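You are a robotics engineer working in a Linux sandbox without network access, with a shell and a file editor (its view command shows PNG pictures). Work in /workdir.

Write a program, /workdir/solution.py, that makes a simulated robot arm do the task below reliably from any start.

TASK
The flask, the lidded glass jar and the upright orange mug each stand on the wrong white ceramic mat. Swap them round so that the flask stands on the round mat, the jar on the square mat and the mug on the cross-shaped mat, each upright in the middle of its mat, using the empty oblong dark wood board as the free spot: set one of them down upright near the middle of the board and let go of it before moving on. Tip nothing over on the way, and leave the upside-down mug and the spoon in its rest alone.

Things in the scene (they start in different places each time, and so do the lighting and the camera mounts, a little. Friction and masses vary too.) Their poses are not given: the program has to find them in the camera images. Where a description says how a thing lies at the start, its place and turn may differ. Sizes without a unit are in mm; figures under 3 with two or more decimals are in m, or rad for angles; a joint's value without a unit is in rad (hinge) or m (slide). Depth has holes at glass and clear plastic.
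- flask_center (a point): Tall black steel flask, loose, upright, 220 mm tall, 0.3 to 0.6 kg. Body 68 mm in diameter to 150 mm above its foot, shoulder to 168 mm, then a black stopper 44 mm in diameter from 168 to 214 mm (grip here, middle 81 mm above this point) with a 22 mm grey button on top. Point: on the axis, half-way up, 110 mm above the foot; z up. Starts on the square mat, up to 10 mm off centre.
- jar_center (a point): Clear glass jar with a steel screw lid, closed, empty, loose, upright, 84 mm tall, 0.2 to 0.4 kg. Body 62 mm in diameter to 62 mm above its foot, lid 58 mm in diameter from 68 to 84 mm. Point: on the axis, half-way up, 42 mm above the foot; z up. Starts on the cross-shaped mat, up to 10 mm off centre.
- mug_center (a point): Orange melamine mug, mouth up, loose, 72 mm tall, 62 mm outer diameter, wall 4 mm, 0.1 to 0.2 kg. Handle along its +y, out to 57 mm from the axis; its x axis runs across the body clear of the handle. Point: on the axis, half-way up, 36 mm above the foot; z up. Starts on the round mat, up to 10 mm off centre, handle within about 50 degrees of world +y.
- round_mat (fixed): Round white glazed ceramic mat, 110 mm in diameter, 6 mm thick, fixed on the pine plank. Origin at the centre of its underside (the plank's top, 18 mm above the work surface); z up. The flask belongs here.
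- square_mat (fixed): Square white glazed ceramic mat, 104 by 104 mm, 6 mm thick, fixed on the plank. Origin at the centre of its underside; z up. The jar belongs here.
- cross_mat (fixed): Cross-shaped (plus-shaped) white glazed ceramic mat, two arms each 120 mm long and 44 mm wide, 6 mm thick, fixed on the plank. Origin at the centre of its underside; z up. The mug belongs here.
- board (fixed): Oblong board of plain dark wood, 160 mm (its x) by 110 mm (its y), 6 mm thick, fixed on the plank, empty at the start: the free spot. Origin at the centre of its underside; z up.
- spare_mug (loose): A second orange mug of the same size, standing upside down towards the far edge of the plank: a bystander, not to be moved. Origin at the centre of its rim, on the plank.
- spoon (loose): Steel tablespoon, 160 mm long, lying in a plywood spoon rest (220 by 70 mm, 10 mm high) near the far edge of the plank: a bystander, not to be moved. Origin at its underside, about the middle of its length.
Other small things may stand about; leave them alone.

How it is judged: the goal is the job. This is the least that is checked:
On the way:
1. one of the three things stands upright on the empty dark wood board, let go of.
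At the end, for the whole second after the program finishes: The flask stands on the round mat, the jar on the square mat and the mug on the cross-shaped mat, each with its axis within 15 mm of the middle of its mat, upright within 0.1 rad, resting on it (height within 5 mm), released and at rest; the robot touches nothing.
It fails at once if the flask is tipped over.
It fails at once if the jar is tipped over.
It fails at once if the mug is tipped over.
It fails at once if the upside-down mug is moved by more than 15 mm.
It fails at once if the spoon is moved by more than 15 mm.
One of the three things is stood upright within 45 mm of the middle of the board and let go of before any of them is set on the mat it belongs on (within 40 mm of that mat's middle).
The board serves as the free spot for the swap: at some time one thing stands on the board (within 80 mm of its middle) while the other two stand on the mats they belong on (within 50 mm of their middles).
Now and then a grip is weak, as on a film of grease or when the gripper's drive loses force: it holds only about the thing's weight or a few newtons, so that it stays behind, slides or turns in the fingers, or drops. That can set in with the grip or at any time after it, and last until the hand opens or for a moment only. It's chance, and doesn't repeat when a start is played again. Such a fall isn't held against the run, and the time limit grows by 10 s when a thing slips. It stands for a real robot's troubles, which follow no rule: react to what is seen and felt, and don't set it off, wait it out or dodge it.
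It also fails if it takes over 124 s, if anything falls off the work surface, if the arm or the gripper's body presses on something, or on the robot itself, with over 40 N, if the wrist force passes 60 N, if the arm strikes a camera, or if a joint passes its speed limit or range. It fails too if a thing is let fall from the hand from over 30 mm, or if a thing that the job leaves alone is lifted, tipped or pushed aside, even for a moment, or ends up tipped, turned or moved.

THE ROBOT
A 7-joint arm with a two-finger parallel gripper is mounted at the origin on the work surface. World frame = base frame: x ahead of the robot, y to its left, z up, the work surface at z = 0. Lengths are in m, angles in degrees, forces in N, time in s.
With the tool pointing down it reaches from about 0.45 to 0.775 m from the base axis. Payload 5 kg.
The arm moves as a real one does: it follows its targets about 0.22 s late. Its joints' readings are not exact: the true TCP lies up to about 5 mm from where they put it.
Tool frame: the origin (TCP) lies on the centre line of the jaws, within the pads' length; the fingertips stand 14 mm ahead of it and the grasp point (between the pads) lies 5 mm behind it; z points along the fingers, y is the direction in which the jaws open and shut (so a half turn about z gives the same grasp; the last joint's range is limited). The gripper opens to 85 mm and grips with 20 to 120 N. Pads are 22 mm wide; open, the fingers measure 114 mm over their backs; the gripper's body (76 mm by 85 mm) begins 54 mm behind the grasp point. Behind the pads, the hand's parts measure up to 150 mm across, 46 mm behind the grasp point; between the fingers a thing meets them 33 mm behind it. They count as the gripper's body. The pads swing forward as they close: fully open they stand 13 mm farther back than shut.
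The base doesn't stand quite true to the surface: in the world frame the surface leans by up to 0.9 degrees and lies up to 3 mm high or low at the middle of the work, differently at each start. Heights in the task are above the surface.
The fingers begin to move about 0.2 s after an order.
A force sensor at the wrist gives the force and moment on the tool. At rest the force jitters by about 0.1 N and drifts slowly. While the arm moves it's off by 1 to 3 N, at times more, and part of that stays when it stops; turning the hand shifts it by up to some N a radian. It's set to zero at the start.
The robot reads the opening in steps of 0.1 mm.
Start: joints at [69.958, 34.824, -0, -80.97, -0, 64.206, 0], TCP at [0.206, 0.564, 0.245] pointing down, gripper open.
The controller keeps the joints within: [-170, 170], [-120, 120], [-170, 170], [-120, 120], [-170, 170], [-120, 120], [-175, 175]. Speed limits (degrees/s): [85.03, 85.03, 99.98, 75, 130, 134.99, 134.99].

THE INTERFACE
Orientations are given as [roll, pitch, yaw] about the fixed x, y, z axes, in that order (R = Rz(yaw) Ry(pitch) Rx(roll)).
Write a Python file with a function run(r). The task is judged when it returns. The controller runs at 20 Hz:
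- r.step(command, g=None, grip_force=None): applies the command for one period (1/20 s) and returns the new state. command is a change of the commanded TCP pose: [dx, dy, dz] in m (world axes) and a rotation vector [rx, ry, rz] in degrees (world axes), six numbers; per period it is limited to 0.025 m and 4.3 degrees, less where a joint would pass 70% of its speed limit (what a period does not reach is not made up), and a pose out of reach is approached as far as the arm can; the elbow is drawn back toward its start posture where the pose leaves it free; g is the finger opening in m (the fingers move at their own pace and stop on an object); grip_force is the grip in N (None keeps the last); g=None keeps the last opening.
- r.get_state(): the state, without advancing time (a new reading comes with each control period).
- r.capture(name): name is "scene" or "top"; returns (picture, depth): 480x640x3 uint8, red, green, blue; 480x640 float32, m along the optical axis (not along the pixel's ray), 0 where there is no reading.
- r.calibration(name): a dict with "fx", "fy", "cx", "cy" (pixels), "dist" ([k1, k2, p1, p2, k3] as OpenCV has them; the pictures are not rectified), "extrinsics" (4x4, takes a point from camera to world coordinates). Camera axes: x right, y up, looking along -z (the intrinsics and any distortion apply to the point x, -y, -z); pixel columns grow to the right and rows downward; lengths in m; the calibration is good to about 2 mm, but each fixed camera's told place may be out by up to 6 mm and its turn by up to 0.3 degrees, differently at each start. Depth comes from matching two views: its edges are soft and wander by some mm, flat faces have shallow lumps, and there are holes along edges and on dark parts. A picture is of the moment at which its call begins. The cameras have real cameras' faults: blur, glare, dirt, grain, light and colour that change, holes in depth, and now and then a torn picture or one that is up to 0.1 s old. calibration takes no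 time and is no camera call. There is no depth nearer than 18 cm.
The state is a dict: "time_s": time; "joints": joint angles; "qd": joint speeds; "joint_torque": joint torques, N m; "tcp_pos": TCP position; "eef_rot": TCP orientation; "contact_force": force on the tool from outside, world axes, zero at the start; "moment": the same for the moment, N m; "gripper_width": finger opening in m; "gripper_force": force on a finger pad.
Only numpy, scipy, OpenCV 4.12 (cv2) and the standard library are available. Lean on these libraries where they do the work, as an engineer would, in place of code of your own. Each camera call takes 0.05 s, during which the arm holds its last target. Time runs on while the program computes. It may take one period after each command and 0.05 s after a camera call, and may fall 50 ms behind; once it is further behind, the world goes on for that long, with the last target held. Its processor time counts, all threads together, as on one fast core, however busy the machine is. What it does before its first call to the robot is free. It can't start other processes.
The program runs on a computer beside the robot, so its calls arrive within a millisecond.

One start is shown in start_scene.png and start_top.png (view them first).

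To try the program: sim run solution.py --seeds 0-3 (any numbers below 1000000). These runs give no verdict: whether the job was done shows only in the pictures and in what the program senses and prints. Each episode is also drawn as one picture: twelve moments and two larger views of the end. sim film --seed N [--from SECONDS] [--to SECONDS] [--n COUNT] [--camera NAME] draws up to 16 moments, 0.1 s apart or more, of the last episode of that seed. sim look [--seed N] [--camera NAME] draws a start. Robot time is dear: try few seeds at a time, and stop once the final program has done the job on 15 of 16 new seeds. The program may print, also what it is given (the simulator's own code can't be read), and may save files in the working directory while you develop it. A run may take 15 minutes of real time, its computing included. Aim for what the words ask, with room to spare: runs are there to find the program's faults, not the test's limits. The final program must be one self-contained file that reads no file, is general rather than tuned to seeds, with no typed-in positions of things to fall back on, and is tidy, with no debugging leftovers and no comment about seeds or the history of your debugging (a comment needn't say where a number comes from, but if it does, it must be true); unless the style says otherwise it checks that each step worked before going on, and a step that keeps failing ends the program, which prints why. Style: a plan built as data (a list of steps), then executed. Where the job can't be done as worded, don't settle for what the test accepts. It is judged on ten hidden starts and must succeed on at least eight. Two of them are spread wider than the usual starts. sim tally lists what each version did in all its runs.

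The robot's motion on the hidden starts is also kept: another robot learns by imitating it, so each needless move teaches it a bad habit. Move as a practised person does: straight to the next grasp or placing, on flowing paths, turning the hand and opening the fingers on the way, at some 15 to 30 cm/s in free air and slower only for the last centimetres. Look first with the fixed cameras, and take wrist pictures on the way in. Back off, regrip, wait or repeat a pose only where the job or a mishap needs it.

View /workdir/start_scene.png

View /workdir/start_top.png

```bash
cd /workdir; ls -la; sim --help; sim run --help; sim look --help; sim film --help; nproc; python3 -c "import cv2, scipy, numpy; print(cv2.__version__, scipy.__version__, numpy.__version__)"
```

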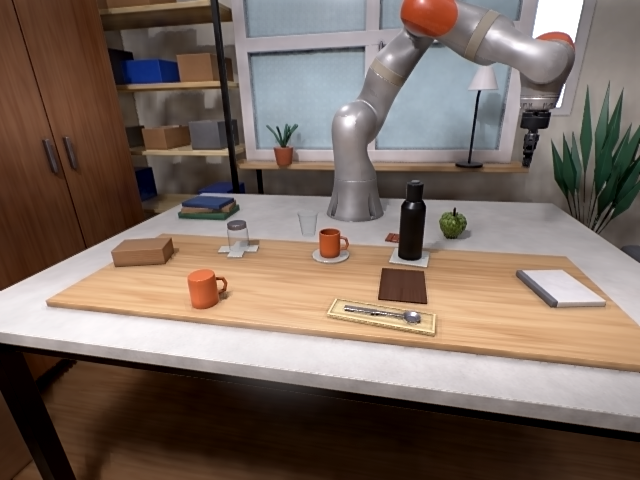

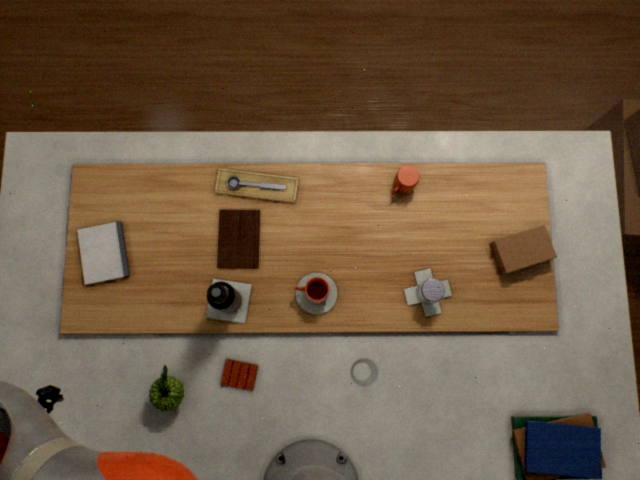

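```text
total 748
drwxr-xr-x  3 agent agent   4096 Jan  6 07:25 .
drwxr-xr-x 23 root  root    4096 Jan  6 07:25 ..
drwxr-xr-x  2 agent agent   4096 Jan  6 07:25 pics
-rw-r--r--  1 agent agent 333023 Jan  1  1970 start_scene.png
-rw-r--r--  1 agent agent 414380 Jan  1  1970 start_top.png
usage: sim [-h] {run,look,film,tally} ...

positional arguments:
  {run,look,film,tally}

options:
  -h, --help            show this help message and exit
usage: sim run [-h] [--seeds SEEDS] [--film] program

positional arguments:
  program

options:
  -h, --help     show this help message and exit
  --seeds SEEDS
  --film
usage: sim look [-h] [--seed SEED] [--camera CAMERA]

options:
  -h, --help       show this help message and exit
  --seed SEED
  --camera CAMERA
usage: sim film [-h] [--seed SEED] [--from START] [--to STOP] [--n N]
                [--camera CAMERA]

options:
  -h, --help       show this help message and exit
  --seed SEED
  --from START
  --to STOP
  --n N
  --camera CAMERA
4
4.12.0 1.16.1 2.3.5
```

```bash
cd /workdir; mkdir -p data; cat > grab.py <<'E'
import numpy as np, pickle, time, os
def run(r):
    d={'state':r.get_state()}
    for n in ('top','scene'):
        d[n+'_cal']=r.calibration(n)
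        d[n]=[r.capture(n) for _ in range(4)]
    k=len(os.listdir('data'))
    name='data/g_%d.pkl'%(time.time()*1000)
    pickle.dump(d,open(name,'wb'))
    print(name,d['state'],d['top_cal'],d['scene_cal'])
E
sim run grab.py --seeds 0-7; ls -la data pics; sim tally
```

```text
seed 0: ran (1.7 s)
  peaks (forces smoothed over 0.04 s; joint_speed as a share of its limit): {'wrist_N': 0.02, 'joint_speed': 0.0}
  printed:
    data/g_1799220374662.pkl {'time_s': 0.0, 'joints': array([ 6.99580597e+01,  3.48243288e+01,  1.83794161e-04, -8.09703317e+01,
           -1.63281054e-06,  6.42054666e+01,  1.79643777e-04]), 'qd': array([-0.09516936, -0.03255264, -0.08867577, -0.01609702,  0.03470337,
            0.07874225, -0.00380815]), 'joint_torque': array([-2.07352142e-01, -5.84377031e+01, -6.26414789e-01,  2.37391291e+01,
           -6.49408731e-01,  3.68991021e-02,  1.31675169e-02]), 'tcp_pos': array([0.20561937, 0.56365569, 0.24532198]), 'eef_rot': array([-1.79999897e+02,  1.27081779e-04,  6.99580316e+01]), 'contact_force': array([0., 0., 0.]), 'moment': array([-0.00142449, -0.00092141, -0.00214265]), 'gripper_force': 0.0, 'gripper_width': 0.085426} {'fx': 606.2666666666667, 'fy': 605.7466666666667, 'cx': 319.56666666666666, 'cy': 234.35333333333332, 'dist': array([0., 0., 0., 0., 0.]), 'extrinsics': array([[-0.02130578,  0.97860714, -0.2046317 ,  0.32913614],
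           [-0.99971758, -0.02300869, -0.00594581, -0.03184908],
           [-0.01052692,  0.20444723,  0.97882098,  1.59156314],
           [ 0.        ,  0.        ,  0.        ,  1.        ]])} {'fx': 348.66666666666663, 'fy': 348.66666666666663, 'cx': 319.8333333333333, 'cy': 239.83333333333334, 'dist': array([0., 0., 0., 0., 0.]), 'extrinsics': array([[-0.20878872, -0.40050054,  0.89219201,  1.41375505],
           [ 0.97783193, -0.10030149,  0.18380514,  0.15415689],
           [ 0.01587413,  0.91079028,  0.41256403,  0.47206907],
           [ 0.        ,  0.        ,  0.        ,  1.        ]])}
seed 1: ran (1.7 s)
  peaks (forces smoothed over 0.04 s; joint_speed as a share of its limit): {'wrist_N': 0.02, 'joint_speed': 0.0}
  printed:
    data/g_1799220374493.pkl {'time_s': 0.0, 'joints': array([ 6.99581711e+01,  3.48244345e+01,  2.54815117e-05, -8.09704545e+01,
            3.35503035e-05,  6.42057630e+01, -4.97953699e-05]), 'qd': array([-0.07470208,  0.00849975,  0.07933582,  0.07929609,  0.04974372,
            0.05904691,  0.03031974]), 'joint_torque': array([-6.92298435e-01, -5.79785699e+01, -8.42901495e-01,  2.39395190e+01,
           -6.61617863e-01,  6.97987174e-03,  1.28966201e-02]), 'tcp_pos': array([0.20561866, 0.5636531 , 0.2453201 ]), 'eef_rot': array([-1.79999955e+02,  6.51993447e-04,  6.99582272e+01]), 'contact_force': array([0., 0., 0.]), 'moment': array([ 0.00211439, -0.00483763,  0.00143126]), 'gripper_force': 0.0, 'gripper_width': 0.085426} {'fx': 606.2666666666667, 'fy': 605.7466666666667, 'cx': 319.56666666666666, 'cy': 234.35333333333332, 'dist': array([0., 0., 0., 0., 0.]), 'extrinsics': array([[-3.56823851e-02,  9.79459653e-01, -1.98457943e-01,
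             3.31244730e-01],
           [-9.99329619e-01, -3.65980330e-02, -9.46459442e-04,
            -6.66323895e-03],
           [-8.19018919e-03,  1.98291129e-01,  9.80108948e-01,
             1.61370595e+00],
           [ 0.00000000e+00,  0.00000000e+00,  0.00000000e+00,
             1.00000000e+00]])} {'fx': 348.66666666666663, 'fy': 348.66666666666663, 'cx': 319.8333333333333, 'cy': 239.83333333333334, 'dist': array([0., 0., 0., 0., 0.]), 'extrinsics': array([[-0.17168323, -0.36392715,  0.91546813,  1.4216894 ],
           [ 0.98510095, -0.07289768,  0.15576279,  0.13702752],
           [ 0.0100492 ,  0.92857039,  0.37102029,  0.41978484],
           [ 0.        ,  0.        ,  0.        ,  1.        ]])}
seed 2: ran (1.7 s)
  peaks (forces smoothed over 0.04 s; joint_speed as a share of its limit): {'wrist_N': 0.03, 'joint_speed': 0.0}
  printed:
    data/g_1799220375608.pkl {'time_s': 0.0, 'joints': array([ 6.99583259e+01,  3.48244398e+01,  9.20667192e-05, -8.09703510e+01,
           -9.09846760e-05,  6.42058526e+01,  2.53725724e-05]), 'qd': array([ 0.05095707,  0.02944217,  0.056453  , -0.07383893,  0.02994878,
            0.03702165,  0.02050709]), 'joint_torque': array([-8.83633021e-02, -5.85388368e+01, -5.86580976e-01,  2.36982650e+01,
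           -6.39695747e-01,  4.59983039e-02, -2.26472781e-03]), 'tcp_pos': array([0.20561718, 0.56365404, 0.24532069]), 'eef_rot': array([1.79999971e+02, 6.43433466e-04, 6.99584157e+01]), 'contact_force': array([0., 0., 0.]), 'moment': array([ 0.0005325 ,  0.0027781 , -0.00151306]), 'gripper_force': 0.0, 'gripper_width': 0.085426} {'fx': 606.2666666666667, 'fy': 605.7466666666667, 'cx': 319.56666666666666, 'cy': 234.35333333333332, 'dist': array([0., 0., 0., 0., 0.]), 'extrinsics': array([[-0.07763565,  0.97443008, -0.21085238,  0.31838419],
           [-0.99694873, -0.07759945,  0.00845864, -0.00783786],
           [-0.00811968,  0.21086571,  0.97748132,  1.61399906],
           [ 0.        ,  0.        ,  0.        ,  1.        ]])} {'fx': 348.66666666666663, 'fy': 348.66666666666663, 'cx': 319.8333333333333, 'cy': 239.83333333333334, 'dist': array([0., 0., 0., 0., 0.]), 'extrinsics': array([[-0.21923798, -0.39745846,  0.89104516,  1.43173144],
           [ 0.97559429, -0.07782121,  0.20532811,  0.159509  ],
           [-0.01226718,  0.9143143 ,  0.40481957,  0.45728591],
           [ 0.        ,  0.        ,  0.        ,  1.        ]])}
seed 3: ran (1.7 s)
  peaks (forces smoothed over 0.04 s; joint_speed as a share of its limit): {'wrist_N': 0.03, 'joint_speed': 0.0}
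  printed:
    data/g_1799220374590.pkl {'time_s': 0.0, 'joints': array([ 6.99582012e+01,  3.48244216e+01, -2.01049790e-05, -8.09703663e+01,
            1.79599231e-04,  6.42057081e+01,  6.75455810e-05]), 'qd': array([ 3.06504653e-03,  4.04236907e-02, -9.25129008e-03, -5.06153751e-02,
            6.28313573e-03, -5.98401495e-02, -7.01450406e-05]), 'joint_torque': array([ 7.16021950e-01, -5.84737148e+01, -1.99440609e-01,  2.37062435e+01,
           -6.05970462e-01,  4.98329230e-02,  1.58723521e-02]), 'tcp_pos': array([0.20561851, 0.56365423, 0.24532079]), 'eef_rot': array([-1.79999850e+02,  4.95963121e-04,  6.99580390e+01]), 'contact_force': array([0., 0., 0.]), 'moment': array([-0.00140722, -0.00195629, -0.00299151]), 'gripper_force': 0.0, 'gripper_width': 0.085426} {'fx': 606.2666666666667, 'fy': 605.7466666666667, 'cx': 319.56666666666666, 'cy': 234.35333333333332, 'dist': array([0., 0., 0., 0., 0.]), 'extrinsics': array([[ 0.02310183,  0.97963472, -0.19945454,  0.31165985],
           [-0.99971091,  0.021307  , -0.01114076, -0.0147968 ],
           [-0.0066641 ,  0.19965425,  0.97984375,  1.60927325],
           [ 0.        ,  0.        ,  0.        ,  1.        ]])} {'fx': 348.66666666666663, 'fy': 348.66666666666663, 'cx': 319.8333333333333, 'cy': 239.83333333333334, 'dist': array([0., 0., 0., 0., 0.]), 'extrinsics': array([[-0.20414477, -0.41068114,  0.88863148,  1.42531421],
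           [ 0.97892142, -0.0799416 ,  0.187942  ,  0.14682447],
           [-0.00614561,  0.90826777,  0.41834423,  0.46546997],
           [ 0.        ,  0.        ,  0.        ,  1.        ]])}
seed 4: ran (1.7 s)
  peaks (forces smoothed over 0.04 s; joint_speed as a share of its limit): {'wrist_N': 0.03, 'joint_speed': 0.0}
  printed:
    data/g_1799220386541.pkl {'time_s': 0.0, 'joints': array([ 6.99581974e+01,  3.48244396e+01,  6.30322547e-05, -8.09702745e+01,
            5.84082897e-05,  6.42057062e+01, -1.84952072e-04]), 'qd': array([-0.02634637, -0.01766517, -0.03515869,  0.05123991,  0.03127776,
           -0.03161626,  0.00102448]), 'joint_torque': array([-4.55144519e-01, -5.79879669e+01, -7.49634966e-01,  2.39330808e+01,
           -6.67359316e-01,  1.98953452e-02, -5.78724731e-03]), 'tcp_pos': array([0.20561854, 0.56365497, 0.24532118]), 'eef_rot': array([-1.79999911e+02,  4.20321126e-04,  6.99584086e+01]), 'contact_force': array([0., 0., 0.]), 'moment': array([ 0.00555648, -0.00399089,  0.00596702]), 'gripper_force': 0.0, 'gripper_width': 0.085426} {'fx': 606.2666666666667, 'fy': 605.7466666666667, 'cx': 319.56666666666666, 'cy': 234.35333333333332, 'dist': array([0., 0., 0., 0., 0.]), 'extrinsics': array([[ 0.07098018,  0.97669712, -0.20254517,  0.32651861],
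           [-0.99746112,  0.07067203, -0.00876249, -0.01681454],
           [ 0.00575598,  0.2026529 ,  0.97923372,  1.61913379],
           [ 0.        ,  0.        ,  0.        ,  1.        ]])} {'fx': 348.66666666666663, 'fy': 348.66666666666663, 'cx': 319.8333333333333, 'cy': 239.83333333333334, 'dist': array([0., 0., 0., 0., 0.]), 'extrinsics': array([[-0.1959568 , -0.36609845,  0.90971031,  1.43372842],
           [ 0.98056762, -0.06427567,  0.18535315,  0.17509316],
           [-0.00938526,  0.92835368,  0.37157954,  0.45033172],
           [ 0.        ,  0.        ,  0.        ,  1.        ]])}
seed 5: ran (1.7 s)
  peaks (forces smoothed over 0.04 s; joint_speed as a share of its limit): {'wrist_N': 0.02, 'joint_speed': 0.0}
  printed:
    data/g_1799220385937.pkl {'time_s': 0.0, 'joints': array([ 6.99582196e+01,  3.48243220e+01,  3.38762337e-05, -8.09705356e+01,
            8.12481694e-05,  6.42055449e+01, -2.19904904e-04]), 'qd': array([-0.04706187, -0.07195826,  0.02918484, -0.00526031,  0.03814124,
           -0.11315721, -0.04960512]), 'joint_torque': array([-2.85844861e-01, -5.86004767e+01, -6.71781341e-01,  2.36573706e+01,
           -6.57535863e-01,  4.64444405e-02,  1.89605130e-02]), 'tcp_pos': array([0.20561813, 0.563654  , 0.24532077]), 'eef_rot': array([-1.79999908e+02,  4.02562020e-04,  6.99584320e+01]), 'contact_force': array([0., 0., 0.]), 'moment': array([-0.00046959,  0.00125693,  0.00201488]), 'gripper_force': 0.0, 'gripper_width': 0.085426} {'fx': 606.2666666666667, 'fy': 605.7466666666667, 'cx': 319.56666666666666, 'cy': 234.35333333333332, 'dist': array([0., 0., 0., 0., 0.]), 'extrinsics': array([[-0.08596958,  0.97565399, -0.20176354,  0.32161429],
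           [-0.99617477, -0.08735991,  0.0020206 , -0.01677838],
           [-0.01565463,  0.20116546,  0.97943218,  1.60032073],
           [ 0.        ,  0.        ,  0.        ,  1.        ]])} {'fx': 348.66666666666663, 'fy': 348.66666666666663, 'cx': 319.8333333333333, 'cy': 239.83333333333334, 'dist': array([0., 0., 0., 0., 0.]), 'extrinsics': array([[-0.21238921, -0.37784733,  0.90117824,  1.42008418],
           [ 0.97662308, -0.11335181,  0.18264369,  0.14003201],
           [ 0.03313875,  0.91890302,  0.39308913,  0.45496784],
           [ 0.        ,  0.        ,  0.        ,  1.        ]])}
seed 6: ran (1.7 s)
  peaks (forces smoothed over 0.04 s; joint_speed as a share of its limit): {'wrist_N': 0.03, 'joint_speed': 0.0}
  printed:
    data/g_1799220385773.pkl {'time_s': 0.0, 'joints': array([ 6.99580461e+01,  3.48243022e+01,  2.93725370e-05, -8.09704099e+01,
           -1.30557431e-04,  6.42058406e+01, -1.71575892e-05]), 'qd': array([-0.0031982 , -0.04876757, -0.02146365,  0.01387156,  0.00904311,
           -0.03605932,  0.00471982]), 'joint_torque': array([-6.47752227e-01, -5.81139726e+01, -8.38917383e-01,  2.38699827e+01,
           -6.83945938e-01,  2.04649556e-02,  2.93318060e-03]), 'tcp_pos': array([0.20562063, 0.56365264, 0.24532177]), 'eef_rot': array([1.79999899e+02, 5.52713002e-04, 6.99581442e+01]), 'contact_force': array([0., 0., 0.]), 'moment': array([0.00244454, 0.00088959, 0.00113379]), 'gripper_force': 0.0, 'gripper_width': 0.085426} {'fx': 606.2666666666667, 'fy': 605.7466666666667, 'cx': 319.56666666666666, 'cy': 234.35333333333332, 'dist': array([0., 0., 0., 0., 0.]), 'extrinsics': array([[ 1.25996440e-02,  9.83068282e-01, -1.82805913e-01,
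             3.65505161e-01],
           [-9.99919322e-01,  1.26820220e-02, -7.18433537e-04,
            -2.63336082e-02],
           [ 1.61207939e-03,  1.82800217e-01,  9.83148759e-01,
             1.60875121e+00],
           [ 0.00000000e+00,  0.00000000e+00,  0.00000000e+00,
             1.00000000e+00]])} {'fx': 348.66666666666663, 'fy': 348.66666666666663, 'cx': 319.8333333333333, 'cy': 239.83333333333334, 'dist': array([0., 0., 0., 0., 0.]), 'extrinsics': array([[-0.18921237, -0.38672951,  0.90257352,  1.42019588],
           [ 0.98191217, -0.08094799,  0.17116051,  0.15109756],
           [ 0.00686869,  0.91863361,  0.39505077,  0.45517219],
           [ 0.        ,  0.        ,  0.        ,  1.        ]])}
seed 7: ran (1.7 s)
  peaks (forces smoothed over 0.04 s; joint_speed as a share of its limit): {'wrist_N': 0.02, 'joint_speed': 0.0}
  printed:
    data/g_1799220387495.pkl {'time_s': 0.0, 'joints': array([ 6.99580810e+01,  3.48244416e+01,  6.78096404e-07, -8.09705877e+01,
            5.65162943e-05,  6.42055869e+01, -3.37365920e-05]), 'qd': array([ 0.01030392,  0.00987506,  0.06780456, -0.05561591,  0.03135289,
            0.04593757, -0.03260041]), 'joint_torque': array([ 1.46077373e-01, -5.86565826e+01, -4.99238649e-01,  2.36670535e+01,
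           -6.37617400e-01,  3.85595992e-02,  1.41775500e-02]), 'tcp_pos': array([0.20561961, 0.56365254, 0.24531919]), 'eef_rot': array([-1.79999949e+02,  6.16328973e-04,  6.99580907e+01]), 'contact_force': array([0., 0., 0.]), 'moment': array([-0.00298398,  0.00199833,  0.0054136 ]), 'gripper_force': 0.0, 'gripper_width': 0.085426} {'fx': 606.2666666666667, 'fy': 605.7466666666667, 'cx': 319.56666666666666, 'cy': 234.35333333333332, 'dist': array([0., 0., 0., 0., 0.]), 'extrinsics': array([[ 0.09058918,  0.97081354, -0.22206905,  0.2968172 ],
           [-0.99587786,  0.08728416, -0.02467298, -0.03682363],
           [-0.00456975,  0.22338876,  0.97471872,  1.5929101 ],
           [ 0.        ,  0.        ,  0.        ,  1.        ]])} {'fx': 348.66666666666663, 'fy': 348.66666666666663, 'cx': 319.8333333333333, 'cy': 239.83333333333334, 'dist': array([0., 0., 0., 0., 0.]), 'extrinsics': array([[-0.19487454, -0.38424415,  0.90243024,  1.40481939],
           [ 0.98073251, -0.06348513,  0.18475224,  0.13562352],
           [-0.01369906,  0.92104618,  0.38921236,  0.43783596],
           [ 0.        ,  0.        ,  0.        ,  1.        ]])}
8 run
data:
total 134440
drwxr-xr-x 2 agent agent     4096 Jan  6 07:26 .
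drwxr-xr-x 4 agent agent     4096 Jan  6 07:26 ..
-rw-r--r-- 1 agent agent 17205424 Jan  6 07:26 g_1799220374493.pkl
-rw-r--r-- 1 agent agent 17205424 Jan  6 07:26 g_1799220374590.pkl
-rw-r--r-- 1 agent agent 17205424 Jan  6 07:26 g_1799220374662.pkl
-rw-r--r-- 1 agent agent 17205424 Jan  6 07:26 g_1799220375608.pkl
-rw-r--r-- 1 agent agent 17205424 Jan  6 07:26 g_1799220385773.pkl
-rw-r--r-- 1 agent agent 17205424 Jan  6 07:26 g_1799220385937.pkl
-rw-r--r-- 1 agent agent 17205424 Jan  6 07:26 g_1799220386541.pkl
-rw-r--r-- 1 agent agent 17205424 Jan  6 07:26 g_1799220387495.pkl

pics:
total 8
drwxr-xr-x 2 agent agent 4096 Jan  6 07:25 .
drwxr-xr-x 4 agent agent 4096 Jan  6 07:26 ..
version 1, grab.py: 8 runs, on seeds 0-7; peak wrist force 0 N, highest fall 0 mm, largest shift of a thing to be left alone 0 mm
The program as it stands hasn't run.
```

```bash
cd /workdir/data; mv g_*4662.pkl s0.pkl; mv g_*4493.pkl s1.pkl; mv g_*5608.pkl s2.pkl; mv g_*4590.pkl s3.pkl; mv g_*6541.pkl s4.pkl; mv g_*5937.pkl s5.pkl; mv g_*5773.pkl s6.pkl; mv g_*7495.pkl s7.pkl; cd ..
cat > v.py <<'E'
import pickle,numpy as np,cv2
for n in ('top','scene'):
    ims=[pickle.load(open(f'data/s{i}.pkl','rb'))[n][0][0][:,:,::-1] for i in range(8)]
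    ims=[im[80:] if n=='top' else im[80:400] for im in ims]
    cv2.imwrite(f'pics/all_{n}.png',np.vstack([np.hstack(ims[i:i+2]) for i in range(0,8,2)]))
E
python3 v.py
```

View /workdir/pics/all_top.png

View /workdir/pics/all_scene.png

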